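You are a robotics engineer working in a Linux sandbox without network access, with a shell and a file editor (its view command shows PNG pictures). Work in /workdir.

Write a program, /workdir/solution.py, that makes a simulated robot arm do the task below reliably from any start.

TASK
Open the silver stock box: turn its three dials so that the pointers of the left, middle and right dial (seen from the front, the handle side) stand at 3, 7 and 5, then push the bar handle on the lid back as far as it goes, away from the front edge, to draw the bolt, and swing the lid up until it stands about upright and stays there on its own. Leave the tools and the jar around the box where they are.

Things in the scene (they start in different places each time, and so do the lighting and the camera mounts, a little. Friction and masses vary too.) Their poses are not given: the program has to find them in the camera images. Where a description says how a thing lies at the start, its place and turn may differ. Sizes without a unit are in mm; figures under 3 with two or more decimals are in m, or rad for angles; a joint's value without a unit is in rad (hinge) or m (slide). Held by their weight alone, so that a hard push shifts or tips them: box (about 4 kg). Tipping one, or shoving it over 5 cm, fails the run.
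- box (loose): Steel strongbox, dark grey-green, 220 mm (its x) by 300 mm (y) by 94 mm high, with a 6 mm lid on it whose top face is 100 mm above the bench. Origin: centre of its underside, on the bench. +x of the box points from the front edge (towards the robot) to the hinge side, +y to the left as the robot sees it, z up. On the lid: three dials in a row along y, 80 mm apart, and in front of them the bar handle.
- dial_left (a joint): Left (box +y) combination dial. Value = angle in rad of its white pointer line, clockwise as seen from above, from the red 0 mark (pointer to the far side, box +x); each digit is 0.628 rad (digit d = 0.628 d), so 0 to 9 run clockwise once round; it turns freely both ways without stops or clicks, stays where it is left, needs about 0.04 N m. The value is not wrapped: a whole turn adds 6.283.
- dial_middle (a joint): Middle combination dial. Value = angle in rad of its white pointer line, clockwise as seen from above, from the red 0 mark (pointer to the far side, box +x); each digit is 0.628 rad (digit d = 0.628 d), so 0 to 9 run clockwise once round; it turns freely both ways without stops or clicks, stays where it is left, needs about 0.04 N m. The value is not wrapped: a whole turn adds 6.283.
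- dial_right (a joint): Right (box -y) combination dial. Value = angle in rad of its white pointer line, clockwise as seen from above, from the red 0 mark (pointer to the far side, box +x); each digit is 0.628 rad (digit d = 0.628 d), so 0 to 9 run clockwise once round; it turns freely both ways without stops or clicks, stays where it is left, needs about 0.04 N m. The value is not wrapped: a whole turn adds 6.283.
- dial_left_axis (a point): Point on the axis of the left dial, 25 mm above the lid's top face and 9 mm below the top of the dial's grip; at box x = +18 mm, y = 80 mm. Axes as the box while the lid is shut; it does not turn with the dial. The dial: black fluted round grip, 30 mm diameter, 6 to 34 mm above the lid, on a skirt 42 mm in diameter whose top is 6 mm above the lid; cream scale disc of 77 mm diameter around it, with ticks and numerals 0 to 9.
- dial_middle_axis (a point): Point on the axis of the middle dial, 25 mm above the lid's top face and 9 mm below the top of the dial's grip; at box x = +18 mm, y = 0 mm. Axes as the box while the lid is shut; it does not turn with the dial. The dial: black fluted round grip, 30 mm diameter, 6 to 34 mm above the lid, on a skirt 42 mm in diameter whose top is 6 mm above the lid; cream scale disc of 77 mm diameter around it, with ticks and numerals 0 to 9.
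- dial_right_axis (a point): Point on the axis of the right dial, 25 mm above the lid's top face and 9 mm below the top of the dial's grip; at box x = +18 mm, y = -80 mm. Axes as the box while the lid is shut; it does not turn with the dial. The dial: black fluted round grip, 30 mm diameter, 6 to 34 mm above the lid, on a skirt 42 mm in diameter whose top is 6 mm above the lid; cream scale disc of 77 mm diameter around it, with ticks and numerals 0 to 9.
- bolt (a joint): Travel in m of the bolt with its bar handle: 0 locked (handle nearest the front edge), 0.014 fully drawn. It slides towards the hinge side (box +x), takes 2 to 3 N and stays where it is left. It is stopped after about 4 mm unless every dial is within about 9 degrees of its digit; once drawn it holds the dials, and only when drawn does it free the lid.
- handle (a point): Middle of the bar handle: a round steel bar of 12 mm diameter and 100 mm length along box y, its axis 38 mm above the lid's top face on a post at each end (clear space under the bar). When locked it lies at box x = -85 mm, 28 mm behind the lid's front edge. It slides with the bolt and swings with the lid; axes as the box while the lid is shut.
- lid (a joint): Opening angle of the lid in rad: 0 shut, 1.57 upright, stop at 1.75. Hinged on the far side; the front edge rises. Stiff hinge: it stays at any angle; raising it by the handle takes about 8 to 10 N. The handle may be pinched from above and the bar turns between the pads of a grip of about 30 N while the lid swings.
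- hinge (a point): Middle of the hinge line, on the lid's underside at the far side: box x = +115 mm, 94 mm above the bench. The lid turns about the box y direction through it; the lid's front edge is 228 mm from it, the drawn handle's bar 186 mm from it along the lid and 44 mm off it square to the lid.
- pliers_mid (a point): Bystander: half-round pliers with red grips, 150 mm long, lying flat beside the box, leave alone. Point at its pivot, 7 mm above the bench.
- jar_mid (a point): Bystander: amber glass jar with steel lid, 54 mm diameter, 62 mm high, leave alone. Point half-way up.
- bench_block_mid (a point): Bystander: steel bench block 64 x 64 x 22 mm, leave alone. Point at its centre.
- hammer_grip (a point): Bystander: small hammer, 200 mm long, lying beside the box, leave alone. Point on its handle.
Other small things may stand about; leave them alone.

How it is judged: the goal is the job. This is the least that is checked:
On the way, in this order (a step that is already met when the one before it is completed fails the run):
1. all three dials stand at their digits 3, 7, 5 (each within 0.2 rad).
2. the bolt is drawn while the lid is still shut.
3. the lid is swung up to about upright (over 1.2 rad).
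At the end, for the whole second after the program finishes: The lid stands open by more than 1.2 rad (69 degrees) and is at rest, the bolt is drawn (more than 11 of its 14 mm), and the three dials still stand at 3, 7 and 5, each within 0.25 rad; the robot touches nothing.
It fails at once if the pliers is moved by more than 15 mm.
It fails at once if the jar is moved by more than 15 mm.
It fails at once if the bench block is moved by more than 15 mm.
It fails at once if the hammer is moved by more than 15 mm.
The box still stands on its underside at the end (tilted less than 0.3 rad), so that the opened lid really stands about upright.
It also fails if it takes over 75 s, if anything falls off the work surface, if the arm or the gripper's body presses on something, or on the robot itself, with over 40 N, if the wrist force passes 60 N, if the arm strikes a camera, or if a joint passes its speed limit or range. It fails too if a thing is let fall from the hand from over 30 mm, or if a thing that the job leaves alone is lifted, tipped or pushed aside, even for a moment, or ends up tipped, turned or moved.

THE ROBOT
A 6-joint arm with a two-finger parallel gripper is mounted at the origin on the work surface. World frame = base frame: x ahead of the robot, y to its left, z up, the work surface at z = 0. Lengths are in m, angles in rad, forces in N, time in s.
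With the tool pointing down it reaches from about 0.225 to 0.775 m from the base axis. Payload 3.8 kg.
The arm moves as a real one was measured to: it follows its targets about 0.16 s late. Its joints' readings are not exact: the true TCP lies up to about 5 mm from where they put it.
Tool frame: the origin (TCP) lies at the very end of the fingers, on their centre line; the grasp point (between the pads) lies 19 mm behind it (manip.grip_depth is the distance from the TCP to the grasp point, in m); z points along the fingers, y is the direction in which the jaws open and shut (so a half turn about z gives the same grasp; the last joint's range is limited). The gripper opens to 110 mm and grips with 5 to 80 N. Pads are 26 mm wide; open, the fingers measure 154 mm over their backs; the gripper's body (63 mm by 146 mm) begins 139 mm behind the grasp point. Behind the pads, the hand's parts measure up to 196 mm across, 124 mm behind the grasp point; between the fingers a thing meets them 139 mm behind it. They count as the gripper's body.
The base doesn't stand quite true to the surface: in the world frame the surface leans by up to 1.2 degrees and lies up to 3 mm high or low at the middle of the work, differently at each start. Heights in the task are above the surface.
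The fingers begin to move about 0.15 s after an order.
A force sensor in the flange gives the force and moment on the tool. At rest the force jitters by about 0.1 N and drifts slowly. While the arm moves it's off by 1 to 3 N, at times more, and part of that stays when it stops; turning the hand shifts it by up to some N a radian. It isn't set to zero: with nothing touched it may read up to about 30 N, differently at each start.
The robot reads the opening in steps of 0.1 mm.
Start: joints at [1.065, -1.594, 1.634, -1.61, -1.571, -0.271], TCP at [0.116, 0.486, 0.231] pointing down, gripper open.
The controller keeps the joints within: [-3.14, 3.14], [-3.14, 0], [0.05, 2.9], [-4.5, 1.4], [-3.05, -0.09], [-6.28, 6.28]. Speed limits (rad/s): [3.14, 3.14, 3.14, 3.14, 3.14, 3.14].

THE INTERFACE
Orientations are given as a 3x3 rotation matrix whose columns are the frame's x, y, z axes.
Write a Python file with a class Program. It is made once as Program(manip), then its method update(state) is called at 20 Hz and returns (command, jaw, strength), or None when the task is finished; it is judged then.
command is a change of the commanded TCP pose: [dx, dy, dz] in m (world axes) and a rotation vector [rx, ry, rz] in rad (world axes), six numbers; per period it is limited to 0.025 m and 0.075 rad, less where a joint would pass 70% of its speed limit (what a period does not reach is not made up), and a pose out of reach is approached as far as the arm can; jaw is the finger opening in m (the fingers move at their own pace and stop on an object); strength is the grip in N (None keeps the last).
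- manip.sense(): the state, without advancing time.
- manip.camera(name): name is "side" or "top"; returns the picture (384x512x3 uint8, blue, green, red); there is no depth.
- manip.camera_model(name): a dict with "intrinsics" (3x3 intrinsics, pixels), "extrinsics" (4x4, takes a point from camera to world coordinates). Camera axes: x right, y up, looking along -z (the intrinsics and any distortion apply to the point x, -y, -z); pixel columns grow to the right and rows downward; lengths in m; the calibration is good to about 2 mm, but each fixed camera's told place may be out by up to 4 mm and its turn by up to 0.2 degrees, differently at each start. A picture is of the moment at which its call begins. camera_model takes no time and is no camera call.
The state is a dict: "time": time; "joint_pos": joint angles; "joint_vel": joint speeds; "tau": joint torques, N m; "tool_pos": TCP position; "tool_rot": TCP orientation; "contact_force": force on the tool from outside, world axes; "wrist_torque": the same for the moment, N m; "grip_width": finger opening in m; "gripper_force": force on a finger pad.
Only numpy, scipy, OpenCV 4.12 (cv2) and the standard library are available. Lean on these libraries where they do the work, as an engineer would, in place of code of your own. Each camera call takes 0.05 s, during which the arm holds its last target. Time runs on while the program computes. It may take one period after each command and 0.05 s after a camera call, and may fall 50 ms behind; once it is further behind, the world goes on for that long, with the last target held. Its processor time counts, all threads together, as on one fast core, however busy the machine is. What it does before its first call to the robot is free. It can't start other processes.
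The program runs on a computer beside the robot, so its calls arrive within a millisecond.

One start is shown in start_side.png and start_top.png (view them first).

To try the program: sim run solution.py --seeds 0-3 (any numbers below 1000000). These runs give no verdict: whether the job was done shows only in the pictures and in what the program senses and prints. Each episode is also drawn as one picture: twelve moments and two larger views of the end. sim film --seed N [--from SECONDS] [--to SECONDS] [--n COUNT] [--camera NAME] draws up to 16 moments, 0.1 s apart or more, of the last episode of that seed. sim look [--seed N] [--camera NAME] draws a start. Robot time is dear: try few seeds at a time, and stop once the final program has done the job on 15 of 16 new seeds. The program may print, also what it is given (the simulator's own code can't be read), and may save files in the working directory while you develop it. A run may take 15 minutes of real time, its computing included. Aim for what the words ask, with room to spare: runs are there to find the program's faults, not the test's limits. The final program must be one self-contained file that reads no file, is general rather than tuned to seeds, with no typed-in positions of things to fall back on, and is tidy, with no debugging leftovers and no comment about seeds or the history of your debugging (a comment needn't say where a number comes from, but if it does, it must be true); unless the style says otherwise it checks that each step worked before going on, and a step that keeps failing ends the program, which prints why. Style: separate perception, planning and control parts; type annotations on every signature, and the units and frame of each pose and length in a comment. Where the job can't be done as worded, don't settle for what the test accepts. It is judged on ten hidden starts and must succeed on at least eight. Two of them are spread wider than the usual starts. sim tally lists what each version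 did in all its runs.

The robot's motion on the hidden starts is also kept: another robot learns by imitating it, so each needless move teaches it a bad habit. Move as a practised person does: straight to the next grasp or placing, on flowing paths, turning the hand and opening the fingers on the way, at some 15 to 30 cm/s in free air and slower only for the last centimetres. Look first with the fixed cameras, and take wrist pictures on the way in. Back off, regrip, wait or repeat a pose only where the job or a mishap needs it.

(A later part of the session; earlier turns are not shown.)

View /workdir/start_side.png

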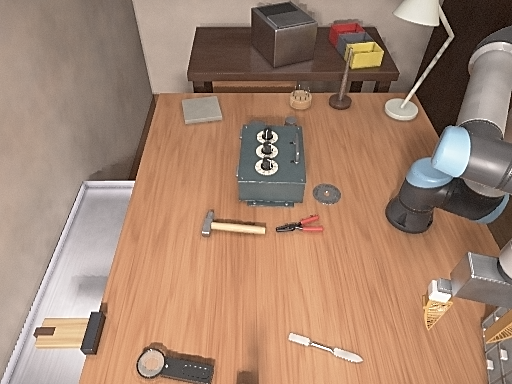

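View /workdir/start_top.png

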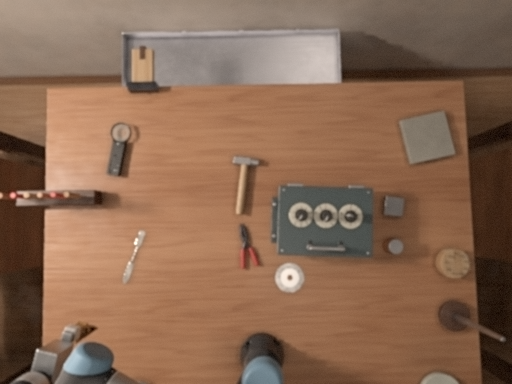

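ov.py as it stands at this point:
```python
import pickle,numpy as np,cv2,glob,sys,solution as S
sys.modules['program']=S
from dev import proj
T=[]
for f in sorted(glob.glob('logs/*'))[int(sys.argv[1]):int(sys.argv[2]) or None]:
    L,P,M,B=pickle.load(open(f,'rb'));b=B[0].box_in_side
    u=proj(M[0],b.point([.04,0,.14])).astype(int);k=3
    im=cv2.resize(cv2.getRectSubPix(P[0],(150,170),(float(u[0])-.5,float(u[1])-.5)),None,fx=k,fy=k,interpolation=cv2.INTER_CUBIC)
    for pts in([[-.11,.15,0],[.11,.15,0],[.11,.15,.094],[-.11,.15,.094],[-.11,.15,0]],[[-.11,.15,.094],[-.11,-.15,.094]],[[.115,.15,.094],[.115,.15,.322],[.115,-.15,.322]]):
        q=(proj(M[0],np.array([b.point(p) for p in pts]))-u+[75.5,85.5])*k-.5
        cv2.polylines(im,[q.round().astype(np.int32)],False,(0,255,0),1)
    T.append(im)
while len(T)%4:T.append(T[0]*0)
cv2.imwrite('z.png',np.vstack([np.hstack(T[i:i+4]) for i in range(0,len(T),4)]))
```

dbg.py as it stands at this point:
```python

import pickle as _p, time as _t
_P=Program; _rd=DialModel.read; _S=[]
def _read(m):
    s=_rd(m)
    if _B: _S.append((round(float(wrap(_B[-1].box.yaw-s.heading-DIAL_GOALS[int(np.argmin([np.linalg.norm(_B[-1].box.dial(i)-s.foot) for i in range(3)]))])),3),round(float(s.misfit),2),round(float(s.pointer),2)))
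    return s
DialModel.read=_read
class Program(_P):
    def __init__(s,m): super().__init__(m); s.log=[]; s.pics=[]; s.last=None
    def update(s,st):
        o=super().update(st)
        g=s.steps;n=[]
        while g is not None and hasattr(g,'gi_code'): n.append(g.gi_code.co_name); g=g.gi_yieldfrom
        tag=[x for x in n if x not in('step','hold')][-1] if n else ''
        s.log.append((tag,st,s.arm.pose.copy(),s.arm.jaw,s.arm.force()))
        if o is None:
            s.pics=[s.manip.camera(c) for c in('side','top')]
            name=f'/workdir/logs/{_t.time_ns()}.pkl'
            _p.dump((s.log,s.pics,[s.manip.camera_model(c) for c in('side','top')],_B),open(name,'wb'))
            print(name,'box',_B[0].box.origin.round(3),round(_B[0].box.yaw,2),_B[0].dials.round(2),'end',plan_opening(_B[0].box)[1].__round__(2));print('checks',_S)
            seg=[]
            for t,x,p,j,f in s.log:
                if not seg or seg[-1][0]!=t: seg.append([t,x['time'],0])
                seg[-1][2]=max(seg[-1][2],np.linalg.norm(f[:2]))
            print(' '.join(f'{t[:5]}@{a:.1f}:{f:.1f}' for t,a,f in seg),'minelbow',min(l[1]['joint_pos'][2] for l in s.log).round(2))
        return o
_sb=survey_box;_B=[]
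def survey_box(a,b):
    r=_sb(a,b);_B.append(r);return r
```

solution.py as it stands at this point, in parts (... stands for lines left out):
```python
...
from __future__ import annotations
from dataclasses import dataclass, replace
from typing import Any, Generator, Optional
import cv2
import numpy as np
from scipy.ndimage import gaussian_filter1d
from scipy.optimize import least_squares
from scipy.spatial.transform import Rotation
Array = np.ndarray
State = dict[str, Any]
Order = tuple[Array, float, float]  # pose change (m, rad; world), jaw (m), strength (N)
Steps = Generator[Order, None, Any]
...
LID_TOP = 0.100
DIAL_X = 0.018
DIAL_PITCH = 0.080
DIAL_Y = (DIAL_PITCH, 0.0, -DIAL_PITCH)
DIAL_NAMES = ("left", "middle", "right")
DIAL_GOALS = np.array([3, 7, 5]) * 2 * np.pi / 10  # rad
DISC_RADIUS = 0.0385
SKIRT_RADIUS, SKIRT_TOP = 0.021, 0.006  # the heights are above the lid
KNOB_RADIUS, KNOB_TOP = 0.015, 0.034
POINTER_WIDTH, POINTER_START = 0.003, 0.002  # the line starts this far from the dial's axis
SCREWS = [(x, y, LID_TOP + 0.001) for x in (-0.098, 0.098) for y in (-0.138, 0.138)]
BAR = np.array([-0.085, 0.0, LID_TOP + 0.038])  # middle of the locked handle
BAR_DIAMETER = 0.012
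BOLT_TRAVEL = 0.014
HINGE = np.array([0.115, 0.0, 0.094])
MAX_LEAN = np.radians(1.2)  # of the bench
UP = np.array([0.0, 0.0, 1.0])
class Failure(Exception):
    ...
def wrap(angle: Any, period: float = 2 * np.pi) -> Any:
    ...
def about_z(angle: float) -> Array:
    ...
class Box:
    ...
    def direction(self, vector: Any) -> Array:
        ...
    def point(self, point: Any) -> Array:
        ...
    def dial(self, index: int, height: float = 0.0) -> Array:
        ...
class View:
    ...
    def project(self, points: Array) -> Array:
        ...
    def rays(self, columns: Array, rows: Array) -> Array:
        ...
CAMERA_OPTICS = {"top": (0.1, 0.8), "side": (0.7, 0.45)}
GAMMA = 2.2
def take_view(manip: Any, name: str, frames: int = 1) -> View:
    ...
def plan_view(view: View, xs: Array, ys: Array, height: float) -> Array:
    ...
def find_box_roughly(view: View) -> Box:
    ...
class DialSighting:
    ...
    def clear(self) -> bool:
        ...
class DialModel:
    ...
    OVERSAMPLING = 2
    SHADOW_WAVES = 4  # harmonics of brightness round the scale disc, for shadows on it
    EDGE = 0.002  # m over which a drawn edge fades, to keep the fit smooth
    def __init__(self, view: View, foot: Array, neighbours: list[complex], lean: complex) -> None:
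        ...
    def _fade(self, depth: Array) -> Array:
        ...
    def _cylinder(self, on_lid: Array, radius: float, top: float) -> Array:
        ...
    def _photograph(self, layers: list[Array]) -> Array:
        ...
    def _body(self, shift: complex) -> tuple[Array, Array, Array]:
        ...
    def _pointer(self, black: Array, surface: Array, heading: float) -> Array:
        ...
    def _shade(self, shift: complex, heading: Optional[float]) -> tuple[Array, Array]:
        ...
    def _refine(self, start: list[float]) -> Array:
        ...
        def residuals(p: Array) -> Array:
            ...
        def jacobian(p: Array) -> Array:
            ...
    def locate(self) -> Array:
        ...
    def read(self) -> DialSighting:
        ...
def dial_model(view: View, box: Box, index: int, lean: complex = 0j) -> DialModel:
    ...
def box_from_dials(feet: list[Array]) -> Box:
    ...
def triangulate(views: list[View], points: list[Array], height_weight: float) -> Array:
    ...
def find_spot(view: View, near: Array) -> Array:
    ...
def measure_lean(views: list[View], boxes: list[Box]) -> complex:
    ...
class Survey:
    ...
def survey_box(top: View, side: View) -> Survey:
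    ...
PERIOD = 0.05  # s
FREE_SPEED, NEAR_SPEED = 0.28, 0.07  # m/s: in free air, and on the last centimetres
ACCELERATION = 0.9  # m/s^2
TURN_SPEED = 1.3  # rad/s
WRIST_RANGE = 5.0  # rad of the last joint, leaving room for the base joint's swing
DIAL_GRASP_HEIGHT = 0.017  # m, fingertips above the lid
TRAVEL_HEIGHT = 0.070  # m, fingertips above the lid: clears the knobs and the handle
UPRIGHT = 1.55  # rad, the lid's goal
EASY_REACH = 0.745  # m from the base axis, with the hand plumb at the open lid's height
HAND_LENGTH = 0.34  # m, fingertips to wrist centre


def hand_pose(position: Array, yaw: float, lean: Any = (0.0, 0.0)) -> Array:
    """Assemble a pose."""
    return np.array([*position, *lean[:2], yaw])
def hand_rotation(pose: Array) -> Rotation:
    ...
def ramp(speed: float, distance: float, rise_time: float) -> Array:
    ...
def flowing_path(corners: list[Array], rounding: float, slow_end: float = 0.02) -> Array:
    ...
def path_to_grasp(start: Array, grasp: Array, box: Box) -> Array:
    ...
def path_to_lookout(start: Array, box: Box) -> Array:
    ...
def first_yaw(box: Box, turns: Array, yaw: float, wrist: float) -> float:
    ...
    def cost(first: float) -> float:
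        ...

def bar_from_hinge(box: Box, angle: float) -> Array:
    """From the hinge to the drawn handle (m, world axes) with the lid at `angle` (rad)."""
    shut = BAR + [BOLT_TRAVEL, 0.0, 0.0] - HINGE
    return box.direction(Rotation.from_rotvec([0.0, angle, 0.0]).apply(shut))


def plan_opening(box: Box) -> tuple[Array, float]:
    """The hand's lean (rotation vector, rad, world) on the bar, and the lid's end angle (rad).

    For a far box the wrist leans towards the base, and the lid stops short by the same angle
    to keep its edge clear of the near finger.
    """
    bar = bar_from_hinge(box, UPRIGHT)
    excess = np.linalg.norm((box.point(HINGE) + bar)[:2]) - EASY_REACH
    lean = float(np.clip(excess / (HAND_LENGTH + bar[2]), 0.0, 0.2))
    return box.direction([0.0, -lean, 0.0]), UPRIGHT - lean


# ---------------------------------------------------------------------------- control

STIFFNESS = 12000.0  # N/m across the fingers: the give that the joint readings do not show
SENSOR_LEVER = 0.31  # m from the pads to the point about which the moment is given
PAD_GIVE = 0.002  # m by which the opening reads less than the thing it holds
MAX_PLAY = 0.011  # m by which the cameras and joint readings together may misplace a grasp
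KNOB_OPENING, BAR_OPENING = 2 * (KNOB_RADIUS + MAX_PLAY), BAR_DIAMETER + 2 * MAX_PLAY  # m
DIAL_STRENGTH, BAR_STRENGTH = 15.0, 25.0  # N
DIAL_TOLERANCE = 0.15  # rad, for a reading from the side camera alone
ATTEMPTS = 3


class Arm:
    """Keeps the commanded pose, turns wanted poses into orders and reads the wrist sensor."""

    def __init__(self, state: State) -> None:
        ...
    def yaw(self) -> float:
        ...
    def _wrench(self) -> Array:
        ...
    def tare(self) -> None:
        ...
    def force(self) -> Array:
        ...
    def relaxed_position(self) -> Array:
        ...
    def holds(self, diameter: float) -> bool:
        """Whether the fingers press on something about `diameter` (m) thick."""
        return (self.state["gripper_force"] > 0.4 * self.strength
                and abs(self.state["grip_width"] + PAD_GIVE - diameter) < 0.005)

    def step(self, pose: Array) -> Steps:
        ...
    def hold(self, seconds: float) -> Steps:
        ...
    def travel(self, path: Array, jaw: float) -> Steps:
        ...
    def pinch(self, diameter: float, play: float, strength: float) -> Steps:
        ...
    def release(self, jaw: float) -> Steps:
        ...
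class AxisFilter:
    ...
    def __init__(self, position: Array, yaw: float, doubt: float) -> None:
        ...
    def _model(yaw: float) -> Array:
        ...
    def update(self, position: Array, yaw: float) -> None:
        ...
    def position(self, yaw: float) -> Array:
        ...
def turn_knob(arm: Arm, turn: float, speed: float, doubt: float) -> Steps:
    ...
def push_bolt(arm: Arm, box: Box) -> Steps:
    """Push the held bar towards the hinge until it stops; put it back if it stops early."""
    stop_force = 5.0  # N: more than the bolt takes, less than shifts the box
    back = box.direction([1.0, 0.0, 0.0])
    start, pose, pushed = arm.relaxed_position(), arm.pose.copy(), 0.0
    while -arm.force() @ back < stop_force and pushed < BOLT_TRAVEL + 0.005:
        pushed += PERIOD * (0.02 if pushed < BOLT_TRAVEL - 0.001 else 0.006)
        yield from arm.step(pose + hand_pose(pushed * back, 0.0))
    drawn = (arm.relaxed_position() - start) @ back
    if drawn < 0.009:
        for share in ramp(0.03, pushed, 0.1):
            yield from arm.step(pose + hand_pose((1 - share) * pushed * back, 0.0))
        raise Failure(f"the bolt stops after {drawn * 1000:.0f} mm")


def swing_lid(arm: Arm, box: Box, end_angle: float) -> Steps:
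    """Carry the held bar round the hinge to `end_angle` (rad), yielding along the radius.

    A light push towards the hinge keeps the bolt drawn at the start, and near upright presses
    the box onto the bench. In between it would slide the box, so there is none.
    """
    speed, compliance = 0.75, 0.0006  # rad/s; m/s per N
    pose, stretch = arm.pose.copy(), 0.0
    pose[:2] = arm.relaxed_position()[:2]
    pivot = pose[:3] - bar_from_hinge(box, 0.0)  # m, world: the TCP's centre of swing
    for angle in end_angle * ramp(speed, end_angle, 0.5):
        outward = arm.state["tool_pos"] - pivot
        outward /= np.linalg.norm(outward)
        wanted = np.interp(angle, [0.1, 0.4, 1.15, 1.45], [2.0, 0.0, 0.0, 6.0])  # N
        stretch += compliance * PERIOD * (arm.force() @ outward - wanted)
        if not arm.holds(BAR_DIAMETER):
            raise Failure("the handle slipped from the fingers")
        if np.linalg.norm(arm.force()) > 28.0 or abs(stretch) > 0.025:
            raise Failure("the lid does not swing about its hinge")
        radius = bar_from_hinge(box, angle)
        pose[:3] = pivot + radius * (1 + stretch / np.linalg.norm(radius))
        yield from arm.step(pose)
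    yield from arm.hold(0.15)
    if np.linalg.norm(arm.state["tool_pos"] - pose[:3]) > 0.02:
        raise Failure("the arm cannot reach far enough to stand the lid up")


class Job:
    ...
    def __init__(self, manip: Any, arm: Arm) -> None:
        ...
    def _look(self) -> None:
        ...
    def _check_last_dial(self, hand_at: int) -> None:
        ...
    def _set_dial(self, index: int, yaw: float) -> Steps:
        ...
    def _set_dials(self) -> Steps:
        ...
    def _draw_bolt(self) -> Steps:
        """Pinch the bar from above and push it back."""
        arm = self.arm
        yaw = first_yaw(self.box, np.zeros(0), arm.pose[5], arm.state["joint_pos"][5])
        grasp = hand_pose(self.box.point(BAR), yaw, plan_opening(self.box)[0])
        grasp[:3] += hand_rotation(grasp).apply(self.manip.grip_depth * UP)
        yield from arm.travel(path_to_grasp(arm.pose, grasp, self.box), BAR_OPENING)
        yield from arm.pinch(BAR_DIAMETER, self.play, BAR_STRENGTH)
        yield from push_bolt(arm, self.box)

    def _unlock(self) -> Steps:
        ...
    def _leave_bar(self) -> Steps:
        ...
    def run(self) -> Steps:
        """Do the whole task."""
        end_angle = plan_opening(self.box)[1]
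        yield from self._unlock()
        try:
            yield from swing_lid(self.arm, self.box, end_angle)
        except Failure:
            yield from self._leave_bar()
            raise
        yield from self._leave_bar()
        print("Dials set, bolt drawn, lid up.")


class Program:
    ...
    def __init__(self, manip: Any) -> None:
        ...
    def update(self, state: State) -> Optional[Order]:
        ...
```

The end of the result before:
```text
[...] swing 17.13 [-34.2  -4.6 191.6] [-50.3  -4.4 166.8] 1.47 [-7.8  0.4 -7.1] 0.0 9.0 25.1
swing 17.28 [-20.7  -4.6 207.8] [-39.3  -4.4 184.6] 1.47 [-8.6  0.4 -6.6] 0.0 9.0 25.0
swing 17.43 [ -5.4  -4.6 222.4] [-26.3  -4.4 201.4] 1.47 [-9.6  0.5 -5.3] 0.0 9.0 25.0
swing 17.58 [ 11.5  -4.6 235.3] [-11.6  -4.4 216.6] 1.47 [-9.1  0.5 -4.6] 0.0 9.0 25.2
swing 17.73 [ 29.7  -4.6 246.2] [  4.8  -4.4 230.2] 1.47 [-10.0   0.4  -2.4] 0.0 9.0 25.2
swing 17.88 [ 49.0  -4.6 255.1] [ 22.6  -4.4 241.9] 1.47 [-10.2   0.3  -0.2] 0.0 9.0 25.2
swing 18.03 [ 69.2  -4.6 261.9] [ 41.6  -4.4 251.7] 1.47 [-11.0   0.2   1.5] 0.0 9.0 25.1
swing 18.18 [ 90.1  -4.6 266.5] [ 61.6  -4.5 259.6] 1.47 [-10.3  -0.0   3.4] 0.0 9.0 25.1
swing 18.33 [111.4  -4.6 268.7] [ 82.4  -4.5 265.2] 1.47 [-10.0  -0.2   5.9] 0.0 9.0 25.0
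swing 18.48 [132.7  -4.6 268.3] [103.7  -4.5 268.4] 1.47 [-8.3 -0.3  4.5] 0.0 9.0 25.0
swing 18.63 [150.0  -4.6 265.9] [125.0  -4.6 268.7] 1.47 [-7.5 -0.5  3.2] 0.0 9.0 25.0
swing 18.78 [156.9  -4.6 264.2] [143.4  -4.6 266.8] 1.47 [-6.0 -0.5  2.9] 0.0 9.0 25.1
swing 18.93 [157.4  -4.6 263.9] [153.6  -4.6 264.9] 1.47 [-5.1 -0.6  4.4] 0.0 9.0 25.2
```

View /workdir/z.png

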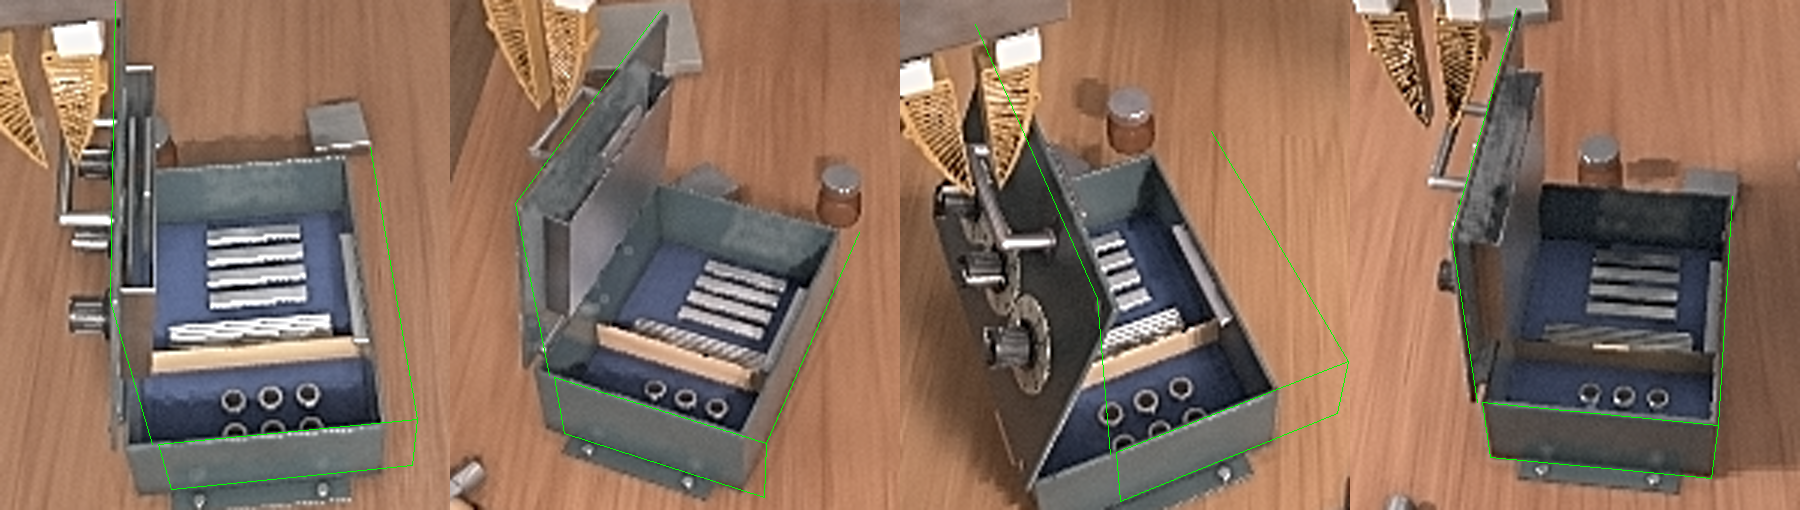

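```bash
cd /workdir; cat > sw.py <<'E'
import pickle,numpy as np,glob,sys,solution as S
sys.modules['program']=S
np.set_printoptions(precision=1,suppress=True,linewidth=200,floatmode='fixed')
for n in sys.argv[1:]:
    L,P,_,B=pickle.load(open(sorted(glob.glob('logs/*'))[int(n)],'rb'));b=B[0].box;R=S.about_z(b.yaw)
    z=[l[1] for l in L if l[0] in('travel','_leave_bar','run')][-1]
    w=lambda s:np.array([s['contact_force'],s['wrist_torque']])@s['tool_rot']
    W=[l for l in L if l[0]=='swing_lid'];s0=W[0][1];g=lambda s:s['tool_pos']-.0189*s['tool_rot'][:,2]
    piv=g(s0)-S.bar_from_hinge(b,0);print('log',n,b.origin*1e3)
    for k in range(1,len(W)-1,3):
        F=np.mean([(w(l[1])-w(z))@l[1]['tool_rot'].T for l in W[k-1:k+2]],0);s=W[k][1]
        f=F[0]@R;m=(F[1]-np.cross(.31*s['tool_rot'][:,2],F[0]))@R;r=(g(s)-piv)@R;ph=np.arctan2(r[2],-r[0]);u=r/np.linalg.norm(r)
        print(f"{s['time']:.2f} a {ph-.232:.2f} R {np.linalg.norm(r)*1e3:.1f} F",f,'Fm',W[k][4]@R,f"My {m[1]:.2f} rad {f@u:.1f} tan {-f@[u[2],0,-u[0]]:.1f} ratio {-f[0]/(39+f[2]):.2f} w {s['grip_width']*1e3:.1f}")
E
python3 sw.py 0 1 2 3
```

```text
log 0 [551.8 187.9   0.4]
14.60 a 0.00 R 191.0 F [-6.0 -0.9  5.6] Fm [-7.8 -0.7  6.4] My 0.01 rad 7.2 tan -4.1 ratio 0.14 w 9.0
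14.75 a 0.00 R 191.5 F [ 1.2 -0.5 -6.3] Fm [ 2.3 -0.1 -8.8] My -0.05 rad -2.6 tan 5.8 ratio -0.04 w 9.0
14.90 a 0.02 R 192.0 F [ 0.5 -1.1 -9.5] Fm [ 0.4 -0.6 -9.7] My 0.15 rad -2.9 tan 9.0 ratio -0.02 w 9.0
15.05 a 0.09 R 191.6 F [-3.9 -2.2 -8.4] Fm [-3.1 -2.1 -8.9] My 0.19 rad 1.0 tan 9.2 ratio 0.13 w 9.0
15.20 a 0.20 R 191.3 F [-5.7 -1.6 -8.0] Fm [-7.0 -1.3 -8.1] My 0.41 rad 1.9 tan 9.7 ratio 0.18 w 9.0
15.35 a 0.30 R 191.2 F [-6.5 -1.8 -6.5] Fm [-7.4 -1.4 -6.8] My 0.28 rad 2.2 tan 8.9 ratio 0.20 w 9.0
15.50 a 0.42 R 191.2 F [-7.2 -1.1 -6.6] Fm [-7.6 -1.4 -7.1] My 0.17 rad 1.7 tan 9.6 ratio 0.22 w 9.0
15.65 a 0.53 R 191.3 F [-7.5 -2.0 -5.8] Fm [-7.9 -1.4 -6.0] My 0.19 rad 1.5 tan 9.4 ratio 0.23 w 9.0
15.80 a 0.64 R 191.3 F [-7.2 -1.5 -4.9] Fm [-8.3 -1.1 -5.4] My 0.38 rad 0.9 tan 8.7 ratio 0.21 w 9.0
15.95 a 0.75 R 191.4 F [-8.6 -0.7 -3.2] Fm [-8.7 -1.0 -3.5] My 0.03 rad 2.1 tan 9.0 ratio 0.24 w 9.0
16.10 a 0.86 R 191.5 F [-8.8 -0.8 -1.4] Fm [-9.0 -0.8 -1.7] My 0.10 rad 2.9 tan 8.5 ratio 0.23 w 9.0
16.25 a 0.97 R 191.7 F [-8.6 -1.0 -0.9] Fm [-9.4 -0.7 -2.0] My 0.29 rad 2.3 tan 8.3 ratio 0.23 w 9.0
16.40 a 1.08 R 192.1 F [-9.9 -1.5  3.3] Fm [-10.8  -0.6   3.4] My 0.28 rad 5.7 tan 8.7 ratio 0.23 w 9.0
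16.55 a 1.19 R 192.7 F [-9.6 -0.7  9.4] Fm [-11.1  -0.6   8.3] My 0.51 rad 10.7 tan 8.2 ratio 0.20 w 9.0
16.70 a 1.31 R 194.3 F [-9.7 -1.3 18.7] Fm [-11.3  -1.7  18.9] My 0.47 rad 19.0 tan 9.0 ratio 0.17 w 9.0
16.85 a 1.42 R 196.1 F [-7.0 -2.7 24.2] Fm [-8.2 -2.2 24.4] My 0.36 rad 23.6 tan 8.8 ratio 0.11 w 9.0
17.00 a 1.50 R 197.7 F [-4.0 -2.4 24.8] Fm [-4.9 -2.3 24.5] My 0.28 rad 23.8 tan 8.0 ratio 0.06 w 9.0
17.15 a 1.54 R 198.9 F [-3.1 -2.5 19.8] Fm [-4.0 -2.4 19.5] My 0.28 rad 18.8 tan 7.0 ratio 0.05 w 9.0
log 1 [593.6 -13.5   0.4]
15.80 a 0.00 R 191.1 F [-6.9 -0.0  5.2] Fm [-9.5 -0.9  5.2] My 0.18 rad 7.9 tan -3.5 ratio 0.16 w 9.0
15.95 a 0.00 R 191.7 F [ 1.5  1.2 -6.7] Fm [  2.1   0.6 -10.1] My -0.00 rad -3.0 tan 6.1 ratio -0.05 w 9.0
16.10 a 0.02 R 192.3 F [ 0.9  0.6 -9.5] Fm [  0.9   0.2 -10.8] My 0.12 rad -3.3 tan 9.0 ratio -0.03 w 9.0
16.25 a 0.09 R 191.9 F [-2.4 -1.2 -9.0] Fm [-3.3 -0.9 -9.9] My 0.24 rad -0.6 tan 9.3 ratio 0.08 w 9.0
16.40 a 0.20 R 191.5 F [-6.6 -2.0 -7.0] Fm [-7.0 -1.5 -8.4] My 0.06 rad 3.1 tan 9.1 ratio 0.21 w 9.0
16.55 a 0.30 R 191.2 F [-6.6 -0.6 -6.6] Fm [-7.1 -1.1 -8.1] My 0.12 rad 2.3 tan 9.0 ratio 0.20 w 9.0
16.70 a 0.42 R 191.2 F [-7.1 -0.4 -5.9] Fm [-7.3 -1.1 -7.5] My 0.06 rad 2.1 tan 9.0 ratio 0.21 w 9.0
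16.85 a 0.53 R 191.2 F [-6.3 -0.3 -5.0] Fm [-7.7 -0.9 -6.0] My 0.39 rad 1.1 tan 7.9 ratio 0.18 w 9.0
17.00 a 0.64 R 191.2 F [-6.8 -0.9 -4.3] Fm [-7.5 -0.8 -5.6] My 0.29 rad 1.1 tan 8.0 ratio 0.20 w 9.0
17.15 a 0.75 R 191.2 F [-7.2 -0.2 -3.4] Fm [-7.8 -0.7 -4.8] My 0.27 rad 1.2 tan 7.9 ratio 0.20 w 9.0
17.30 a 0.86 R 191.2 F [-8.2 -0.3 -2.1] Fm [-8.6 -0.5 -3.3] My 0.11 rad 1.9 tan 8.3 ratio 0.22 w 9.0
17.45 a 0.97 R 191.3 F [-8.4 -0.3 -1.5] Fm [-8.9 -0.6 -3.3] My 0.10 rad 1.7 tan 8.4 ratio 0.23 w 9.0
17.60 a 1.08 R 191.4 F [-9.0  0.6  1.8] Fm [-9.8 -0.4  0.2] My 0.22 rad 4.0 tan 8.3 ratio 0.22 w 9.0
17.75 a 1.19 R 191.9 F [-9.7 -0.1  7.8] Fm [-10.5  -0.4   5.9] My 0.18 rad 9.2 tan 8.5 ratio 0.21 w 9.0
17.90 a 1.31 R 192.8 F [-9.1  0.5 15.2] Fm [-10.0  -1.1  13.6] My 0.20 rad 15.5 tan 8.6 ratio 0.17 w 9.0
18.05 a 1.41 R 194.2 F [-7.3 -1.0 20.3] Fm [-7.4 -1.5 19.5] My 0.02 rad 19.7 tan 8.8 ratio 0.12 w 9.0
18.20 a 1.50 R 195.4 F [-4.3 -1.7 20.1] Fm [-4.5 -1.4 18.7] My 0.07 rad 19.2 tan 7.4 ratio 0.07 w 9.0
18.35 a 1.54 R 196.2 F [-2.6 -1.1 17.6] Fm [-3.7 -1.4 16.1] My 0.36 rad 16.8 tan 6.0 ratio 0.05 w 9.0
log 2 [576.2 153.9  -0.1]
15.78 a 0.00 R 191.0 F [-7.0  0.5  3.9] Fm [-8.7  0.4  5.4] My -0.01 rad 7.7 tan -2.2 ratio 0.16 w 9.0
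15.93 a 0.00 R 191.6 F [ 1.2 -1.8 -7.9] Fm [ 2.1 -2.1 -9.9] My -0.16 rad -3.0 tan 7.4 ratio -0.04 w 9.0
16.07 a 0.02 R 192.1 F [-0.4 -1.9 -9.5] Fm [ 0.9 -2.2 -9.8] My -0.25 rad -2.0 tan 9.3 ratio 0.01 w 9.0
16.23 a 0.09 R 191.8 F [-4.1 -2.7 -9.6] Fm [-3.3 -2.3 -8.8] My -0.23 rad 0.9 tan 10.4 ratio 0.14 w 9.0
16.38 a 0.20 R 191.3 F [-5.2 -2.3 -9.4] Fm [-5.8 -2.2 -8.8] My -0.00 rad 0.8 tan 10.7 ratio 0.17 w 9.0
16.52 a 0.30 R 191.0 F [-5.3 -1.2 -7.9] Fm [-5.8 -1.2 -7.1] My 0.16 rad 0.5 tan 9.6 ratio 0.17 w 9.0
16.68 a 0.41 R 190.9 F [-6.3 -1.7 -7.8] Fm [-6.2 -0.9 -7.5] My 0.01 rad 0.3 tan 10.0 ratio 0.20 w 9.0
16.82 a 0.52 R 190.7 F [-5.8 -0.1 -6.8] Fm [-6.1 -0.7 -7.0] My 0.18 rad -0.4 tan 8.9 ratio 0.18 w 9.0
16.98 a 0.63 R 190.6 F [-7.1 -1.1 -6.7] Fm [-6.5 -0.6 -6.5] My -0.24 rad -0.5 tan 9.7 ratio 0.22 w 9.0
17.12 a 0.74 R 190.4 F [-6.9 -0.3 -5.9] Fm [-6.4 -0.5 -6.0] My -0.09 rad -1.0 tan 9.0 ratio 0.21 w 9.0
17.27 a 0.85 R 190.2 F [-7.6  0.4 -5.9] Fm [-6.7 -0.4 -5.7] My -0.19 rad -1.7 tan 9.5 ratio 0.23 w 9.0
17.43 a 0.96 R 190.0 F [-6.9  0.5 -5.7] Fm [-7.2 -0.2 -4.9] My 0.05 rad -2.8 tan 8.5 ratio 0.21 w 9.0
17.57 a 1.08 R 189.8 F [-7.0 -0.5 -4.5] Fm [-7.2 -0.2 -4.9] My 0.13 rad -2.5 tan 7.9 ratio 0.20 w 9.0
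17.73 a 1.19 R 189.6 F [-8.1 -0.1 -0.5] Fm [-8.1 -0.1 -0.3] My 0.06 rad 0.7 tan 8.1 ratio 0.21 w 9.0
17.88 a 1.30 R 189.7 F [-8.7 -0.6  5.8] Fm [-9.0 -0.1  5.6] My 0.15 rad 6.1 tan 8.5 ratio 0.20 w 9.0
18.02 a 1.40 R 190.6 F [-10.0  -0.3  16.0] Fm [-10.0  -0.1  16.1] My -0.02 rad 15.3 tan 11.1 ratio 0.18 w 9.0
18.18 a 1.49 R 191.9 F [-9.6 -0.7 22.2] Fm [-9.9 -0.2 22.7] My 0.14 rad 20.5 tan 12.8 ratio 0.16 w 9.0
18.32 a 1.52 R 193.1 F [-9.9 -0.3 21.4] Fm [-9.7 -0.3 21.3] My 0.01 rad 19.2 tan 13.6 ratio 0.16 w 9.0
log 3 [544.5  54.0   1.4]
16.43 a 0.00 R 191.0 F [-7.0 -0.8  4.4] Fm [-9.1 -0.6  5.9] My 0.05 rad 7.8 tan -2.7 ratio 0.16 w 9.0
16.58 a 0.00 R 191.7 F [ 1.2 -0.3 -7.6] Fm [ 2.0 -0.5 -9.5] My -0.09 rad -2.9 tan 7.2 ratio -0.04 w 9.0
16.73 a 0.03 R 192.2 F [  0.8  -0.2 -10.1] Fm [  1.1  -0.2 -10.3] My 0.03 rad -3.3 tan 9.6 ratio -0.03 w 9.0
16.88 a 0.10 R 191.9 F [-2.7  0.3 -9.6] Fm [-3.4  0.1 -9.6] My 0.22 rad -0.5 tan 10.0 ratio 0.09 w 9.0
17.03 a 0.20 R 191.3 F [-4.2  0.1 -8.8] Fm [-4.2  0.4 -9.0] My 0.17 rad 0.2 tan 9.7 ratio 0.14 w 9.0
17.18 a 0.30 R 191.2 F [-8.3  0.8 -6.7] Fm [-9.0  0.4 -7.1] My 0.23 rad 3.7 tan 10.0 ratio 0.26 w 9.0
17.33 a 0.42 R 191.2 F [-8.0 -0.2 -6.9] Fm [-8.8  0.5 -7.2] My 0.26 rad 2.2 tan 10.3 ratio 0.25 w 9.0
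17.48 a 0.53 R 191.4 F [-8.3  0.7 -5.0] Fm [-9.5  0.5 -5.3] My 0.35 rad 2.6 tan 9.3 ratio 0.24 w 9.0
17.63 a 0.64 R 191.6 F [-9.0  0.4 -3.9] Fm [-9.8  0.5 -3.9] My 0.17 rad 2.9 tan 9.4 ratio 0.26 w 9.0
17.78 a 0.75 R 191.8 F [-8.6  1.0 -2.6] Fm [-9.5  0.4 -2.9] My 0.35 rad 2.6 tan 8.6 ratio 0.24 w 9.0
17.93 a 0.86 R 192.1 F [-9.0  0.8 -0.2] Fm [-10.1   0.2  -0.5] My 0.36 rad 4.0 tan 8.1 ratio 0.23 w 9.0
18.08 a 0.97 R 192.5 F [-9.4  0.7  1.8] Fm [-10.1   0.1   1.0] My 0.39 rad 5.1 tan 8.1 ratio 0.23 w 9.0
18.23 a 1.08 R 193.0 F [-9.1  0.3  4.6] Fm [-10.5  -0.1   5.2] My 0.38 rad 6.8 tan 7.6 ratio 0.21 w 9.0
18.38 a 1.19 R 193.6 F [-8.0 -0.2  5.8] Fm [-9.5 -0.2  6.3] My 0.46 rad 6.9 tan 7.1 ratio 0.18 w 9.0
18.53 a 1.30 R 193.9 F [-7.5 -0.4  3.9] Fm [-8.2 -0.4  4.3] My 0.15 rad 4.2 tan 7.4 ratio 0.18 w 9.0
18.68 a 1.41 R 193.8 F [-5.9 -1.1  3.1] Fm [-7.0 -0.5  2.7] My 0.35 rad 2.7 tan 6.1 ratio 0.14 w 9.0
18.83 a 1.50 R 193.4 F [-5.1 -0.5  3.3] Fm [-5.8 -0.5  3.5] My 0.18 rad 2.5 tan 5.6 ratio 0.12 w 9.0
18.98 a 1.53 R 193.3 F [-4.0 -1.0  4.2] Fm [-4.9 -0.7  4.0] My 0.30 rad 3.4 tan 4.8 ratio 0.09 w 9.0
```

```bash
cd /workdir; python3 - <<'E'
s=open('solution.py').read()
def R(a,b):
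    global s
    assert a in s,a
    s=s.replace(a,b)
a=s.index("def plan_opening");b=s.index("# ---------------------------------------------------------------------------- control")
s=s[:a]+'''def reach_lean(box: Box) -> float:
    """How far (rad) the hand must lean towards the base to reach the open lid's handle.

    The lid then stops short by the same angle, to keep its edge clear of the near finger.
    """
    bar = bar_from_hinge(box, UPRIGHT)
    excess = np.linalg.norm((box.point(HINGE) + bar)[:2]) - EASY_REACH
    return float(np.clip(excess / (HAND_LENGTH + bar[2]), 0.0, 0.2))


@dataclass(frozen=True)
class SwingPoint:
    """One period of the lid's swing."""

    angle: float  # rad, the lid's
    lean: float  # rad, of the wrist from plumb towards the box's front
    depth: float  # m that the bar has rolled along the pads towards their tips
    push: float  # N on the bar towards the hinge
    strength: float  # N


def plan_swing(box: Box) -> list[SwingPoint]:
    """A swing that loads the box sideways as little as possible.

    The hinge needs about as much force as slides the box. Low down, the hand therefore pulls
    slightly outwards, which makes its force steeper, and near upright it presses down. In
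    between neither helps; there it grips hard and rolls forward a little faster than the lid,
    so that the pads' friction on the bar drives the lid. It leans back early to make room.
    """
    extra = reach_lean(box)
    angles = (UPRIGHT - extra) * ramp(SWING_SPEED, UPRIGHT - extra, 0.5)
    leans = np.interp(angles, [0.0, 0.7, 1.35], [0.0, 0.72 + extra, extra])
    leans = gaussian_filter1d(leans, 2.5, mode="nearest")
    depths = np.interp(angles + leans, [0.0, 1.1], [0.0, 0.005])
    pushes = np.interp(angles, [0.0, 0.3, 0.75, 1.05, 1.35], [0.0, -1.5, -3.0, 0.0, 7.0])
    strengths = np.interp(angles, [0.7, 0.85], [BAR_STRENGTH, FIRM_STRENGTH])
    return [SwingPoint(*row) for row in zip(angles, leans, depths, pushes, strengths)]


'''+s[b:]
R("DIAL_STRENGTH, BAR_STRENGTH = 15.0, 25.0  # N\n","")
R("EASY_REACH =","SWING_SPEED = 0.65  # rad/s\nDIAL_STRENGTH, BAR_STRENGTH, FIRM_STRENGTH = 15.0, 20.0, 60.0  # N\nEASY_REACH =")
a=s.index("def swing_lid");b=s.index("class Job")
s=s[:a]+'''def swing_lid(arm: Arm, box: Box, grip_depth: float) -> Steps:
    """Carry the bar, held `grip_depth` (m) from the tips, round the hinge.

    The hand yields along the radius to keep the planned force there.
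    """
    compliance, stretch = 0.0008, 0.0  # m/s per N; m
    bar = np.array([*arm.relaxed_position()[:2], arm.pose[2] + grip_depth])
    hinge = bar - bar_from_hinge(box, 0.0)  # m, world
    for point in plan_swing(box):
        if not arm.holds(BAR_DIAMETER):
            raise Failure("the handle slipped from the fingers")
        if np.linalg.norm(arm.force()) > 30.0 or abs(stretch) > 0.025:
            raise Failure("the lid does not swing about its hinge")
        outward = arm.state["tool_pos"] - grip_depth * arm.state["tool_rot"][:, 2] - hinge
        outward /= np.linalg.norm(outward)
        stretch += compliance * PERIOD * (arm.force() @ outward - point.push)
        radius = bar_from_hinge(box, point.angle)
        bar = hinge + radius * (1 + stretch / np.linalg.norm(radius))
        pose = hand_pose(bar, arm.pose[5], box.direction([0.0, -point.lean, 0.0]))
        pose[:3] += hand_rotation(pose).apply((grip_depth - point.depth) * UP)
        arm.strength = point.strength
        yield from arm.step(pose)
    yield from arm.hold(0.15)
    if np.linalg.norm(arm.state["tool_pos"] - arm.pose[:3]) > 0.02:
        raise Failure("the arm cannot reach far enough to stand the lid up")


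'''+s[b:]
R('''        grasp = hand_pose(self.box.point(BAR), yaw, plan_opening(self.box)[0])
        grasp[:3] += hand_rotation(grasp).apply(self.manip.grip_depth * UP)
''','''        grasp = hand_pose(self.box.point(BAR) - self.manip.grip_depth * UP, yaw)
''')
R("        end_angle = plan_opening(self.box)[1]\n","")
R("self.box, end_angle)","self.box, self.manip.grip_depth)")
R('''self.state["gripper_force"] > 0.4 * self.strength''','''self.state["gripper_force"] > 6.0''')
R("(0.02 if pushed < BOLT_TRAVEL - 0.001 else 0.006)","(0.02 if pushed < BOLT_TRAVEL - 0.001 else 0.005)")
open('solution.py','w').write(s)
E
sed -i "s/plan_opening(_B\[0\].box)\[1\]/reach_lean(_B[0].box)/" dbg.py
rm logs/*; cat solution.py dbg.py > e.py; sim run e.py --seeds 6,7 ; python3 ov.py 0 0; python3 sw.py 0 1
```

View /workdir/z.png

```text
seed 6: ran (21.07 s, 0.38 s of it while the program computed)
  peaks (forces smoothed over 0.04 s; joint_speed as a share of its limit): {'wrist_N': 21.21, 'joint_speed': 0.44}
  printed:
    Dials set, bolt drawn, lid up.
    /workdir/logs/1799215494002120163.pkl box [ 0.576  0.154 -0.   ] 0.45 [2.57 2.75 4.84] end 0.01
    checks [(0.009, 0.25, 1.44), (-0.016, 0.31, 1.2)]
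    trave@0.0:1.0 pinch@3.0:2.8 turn_@4.1:1.6 relea@5.2:0.7 trave@5.4:1.7 pinch@6.5:0.9 turn_@7.2:1.3 relea@8.8:1.0 trave@9.0:2.7 pinch@10.1:1.9 turn_@10.8:1.5 relea@12.5:1.4 trave@12.7:2.4 pinch@14.0:2.0 push_@14.7:4.4 swing@15.8:12.4 relea@18.8:7.4 trave@19.0:0.2 _leav@19.5:0.1 run@19.7:0.1 minelbow 0.41
seed 7: ran (20.12 s, 0.57 s of it while the program computed)
  peaks (forces smoothed over 0.04 s; joint_speed as a share of its limit): {'wrist_N': 16.2, 'joint_speed': 0.44}
  printed:
    Dials set, bolt drawn, lid up.
    /workdir/logs/1799215490148391664.pkl box [0.552 0.188 0.   ] 0.1 [2.75 3.35 3.81] end 0.0
    checks [(-0.009, 0.21, 1.0), (-0.114, 0.24, 1.05)]
    trave@0.0:1.2 pinch@3.1:4.5 turn_@4.2:2.5 relea@5.5:0.4 trave@5.7:1.5 pinch@6.8:0.9 turn_@7.5:0.6 relea@8.7:0.5 trave@8.9:1.8 pinch@10.0:1.1 turn_@10.7:0.4 relea@11.6:0.3 trave@11.8:1.4 pinch@13.1:1.5 push_@13.7:2.4 swing@14.8:13.2 relea@17.8:6.2 trave@18.0:0.1 _leav@18.5:0.1 run@18.7:0.0 minelbow 0.46
seed 6 drawn, picture: /workdir/pics/film_25_6.png
seed 7 drawn, picture: /workdir/pics/film_25_7.png
2 run
log 0 [551.8 187.9   0.4]
14.88 a 0.00 R 191.1 F [-5.6 -0.8  5.1] Fm [-7.2 -0.6  5.9] My -0.00 rad 6.7 tan -3.7 ratio 0.13 w 9.2
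15.03 a 0.00 R 191.6 F [ 1.7 -0.3 -6.9] Fm [ 2.2  0.2 -9.2] My 0.04 rad -3.2 tan 6.3 ratio -0.05 w 9.2
15.18 a 0.02 R 192.3 F [  2.2  -0.3 -10.5] Fm [  1.5  -0.2 -11.4] My 0.30 rad -4.8 tan 9.6 ratio -0.08 w 9.2
15.32 a 0.09 R 192.2 F [-1.6 -1.8 -9.5] Fm [-3.8 -1.5 -9.5] My 0.46 rad -1.4 tan 9.5 ratio 0.06 w 9.2
15.47 a 0.18 R 192.3 F [-3.7 -2.2 -9.4] Fm [ -5.0  -2.9 -10.1] My 0.41 rad -0.4 tan 10.1 ratio 0.13 w 9.2
15.62 a 0.27 R 193.0 F [-5.0 -4.4 -8.9] Fm [-6.5 -4.3 -9.8] My 0.51 rad 0.1 tan 10.2 ratio 0.17 w 9.2
15.78 a 0.37 R 194.0 F [-4.1 -5.7 -8.6] Fm [ -7.6  -5.2 -10.0] My 1.20 rad -1.5 tan 9.4 ratio 0.13 w 9.2
15.93 a 0.47 R 195.1 F [-6.5 -3.8 -7.3] Fm [-9.2 -4.4 -9.4] My 1.03 rad 0.3 tan 9.7 ratio 0.20 w 9.2
16.07 a 0.56 R 196.0 F [-8.0 -3.6 -6.1] Fm [-11.7  -4.0  -8.0] My 1.26 rad 1.3 tan 9.9 ratio 0.24 w 9.2
16.23 a 0.65 R 196.7 F [-8.8 -3.0 -7.1] Fm [-12.3  -3.4  -9.9] My 1.38 rad 0.1 tan 11.3 ratio 0.27 w 8.6
16.38 a 0.75 R 196.9 F [-8.6 -2.8 -7.5] Fm [-12.8  -2.6 -10.7] My 1.58 rad -1.4 tan 11.3 ratio 0.27 w 7.9
16.52 a 0.85 R 197.0 F [-8.0 -1.7 -5.5] Fm [-12.9  -1.4  -8.7] My 1.74 rad -1.1 tan 9.6 ratio 0.24 w 8.0
16.68 a 0.95 R 197.1 F [-7.7 -0.5 -3.6] Fm [-12.5  -1.0  -6.0] My 1.66 rad -0.4 tan 8.5 ratio 0.22 w 8.0
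16.82 a 1.05 R 197.5 F [-8.7 -1.1 -0.8] Fm [-12.5  -0.9  -1.9] My 1.21 rad 1.7 tan 8.5 ratio 0.23 w 8.0
16.98 a 1.15 R 198.2 F [-10.1  -1.0   4.7] Fm [-12.4  -1.2   3.9] My 0.77 rad 6.5 tan 9.0 ratio 0.23 w 8.0
17.12 a 1.24 R 199.2 F [-8.7 -1.3 11.1] Fm [-11.6  -1.6  10.4] My 0.89 rad 11.9 tan 7.6 ratio 0.17 w 7.9
17.27 a 1.34 R 200.0 F [-7.2 -2.0 14.5] Fm [-9.6 -1.6 14.0] My 0.69 rad 14.5 tan 7.3 ratio 0.14 w 7.9
17.43 a 1.43 R 200.6 F [-6.2 -2.3 14.1] Fm [-7.6 -1.5 13.6] My 0.41 rad 13.5 tan 7.5 ratio 0.12 w 7.9
17.57 a 1.50 R 200.9 F [-4.2 -1.4 12.1] Fm [-5.8 -1.4 12.6] My 0.53 rad 11.3 tan 6.1 ratio 0.08 w 7.9
17.73 a 1.53 R 201.2 F [-4.2 -1.6  9.2] Fm [-5.7 -1.4  9.3] My 0.44 rad 8.2 tan 5.9 ratio 0.09 w 7.9
log 1 [576.2 153.9  -0.1]
15.82 a 0.00 R 191.1 F [-6.9  0.6  3.4] Fm [-8.6  0.5  4.7] My -0.05 rad 7.5 tan -1.8 ratio 0.16 w 9.2
15.97 a 0.00 R 191.8 F [ 1.2 -1.4 -8.2] Fm [ 2.0 -1.9 -9.7] My -0.14 rad -3.0 tan 7.7 ratio -0.04 w 9.2
16.12 a 0.02 R 192.4 F [ 1.0 -1.9 -9.9] Fm [ 1.3 -2.2 -9.3] My -0.10 rad -3.4 tan 9.3 ratio -0.03 w 9.2
16.27 a 0.09 R 192.3 F [  0.0  -3.0 -10.6] Fm [ -0.2  -2.6 -11.1] My 0.10 rad -3.4 tan 10.1 ratio -0.00 w 9.2
16.43 a 0.18 R 192.4 F [  0.4  -3.0 -10.1] Fm [ -2.0  -2.9 -10.9] My 0.79 rad -4.4 tan 9.1 ratio -0.01 w 9.2
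16.57 a 0.27 R 192.8 F [-0.2 -3.8 -9.2] Fm [ -3.5  -3.4 -11.0] My 1.12 rad -4.2 tan 8.2 ratio 0.01 w 9.2
16.73 a 0.37 R 193.5 F [-1.4 -3.6 -8.4] Fm [-5.8 -3.4 -9.9] My 1.43 rad -3.5 tan 7.7 ratio 0.05 w 9.2
16.88 a 0.46 R 194.4 F [-2.8 -2.1 -5.5] Fm [-8.5 -2.8 -8.9] My 2.13 rad -1.4 tan 6.0 ratio 0.08 w 9.2
17.02 a 0.56 R 195.2 F [-5.7 -2.8 -4.6] Fm [-10.6  -2.6  -8.5] My 1.95 rad 0.8 tan 7.3 ratio 0.17 w 9.2
17.18 a 0.65 R 195.8 F [-4.9 -1.9 -6.0] Fm [-10.8  -1.9 -10.3] My 2.28 rad -1.5 tan 7.6 ratio 0.15 w 8.6
17.32 a 0.74 R 196.1 F [-5.5 -0.0 -6.6] Fm [-11.4  -1.0 -11.5] My 2.33 rad -2.3 tan 8.3 ratio 0.17 w 7.9
17.48 a 0.84 R 195.9 F [-4.1  0.1 -7.4] Fm [-10.1  -0.1 -11.9] My 2.31 rad -4.5 tan 7.1 ratio 0.13 w 7.9
17.62 a 0.94 R 195.7 F [-5.3 -0.3 -7.3] Fm [-10.4  -0.2  -9.2] My 1.70 rad -4.7 tan 7.7 ratio 0.17 w 7.9
17.77 a 1.04 R 195.4 F [-5.2 -0.5 -5.2] Fm [-9.9 -0.3 -6.7] My 1.55 rad -3.4 tan 6.5 ratio 0.15 w 7.9
17.93 a 1.13 R 195.2 F [-6.2 -0.9 -2.0] Fm [-9.4 -0.1 -2.7] My 1.00 rad -0.7 tan 6.5 ratio 0.17 w 7.9
18.07 a 1.23 R 195.1 F [-6.2 -0.8 -0.9] Fm [-7.9 -0.3 -0.5] My 0.54 rad -0.2 tan 6.3 ratio 0.16 w 7.9
18.23 a 1.33 R 195.4 F [-7.8 -1.1 12.3] Fm [-8.9 -0.4 12.3] My 0.32 rad 12.3 tan 7.7 ratio 0.15 w 7.9
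18.38 a 1.42 R 196.4 F [-6.6 -1.4 19.5] Fm [-7.4 -1.8 20.1] My 0.26 rad 18.9 tan 8.2 ratio 0.11 w 7.9
18.52 a 1.49 R 197.2 F [-4.4 -2.6 18.4] Fm [-5.6 -3.1 19.1] My 0.42 rad 17.6 tan 7.1 ratio 0.08 w 7.9
18.68 a 1.52 R 197.8 F [-4.8 -3.8 13.1] Fm [-5.6 -3.9 13.3] My 0.28 rad 12.1 tan 7.1 ratio 0.09 w 7.9
```

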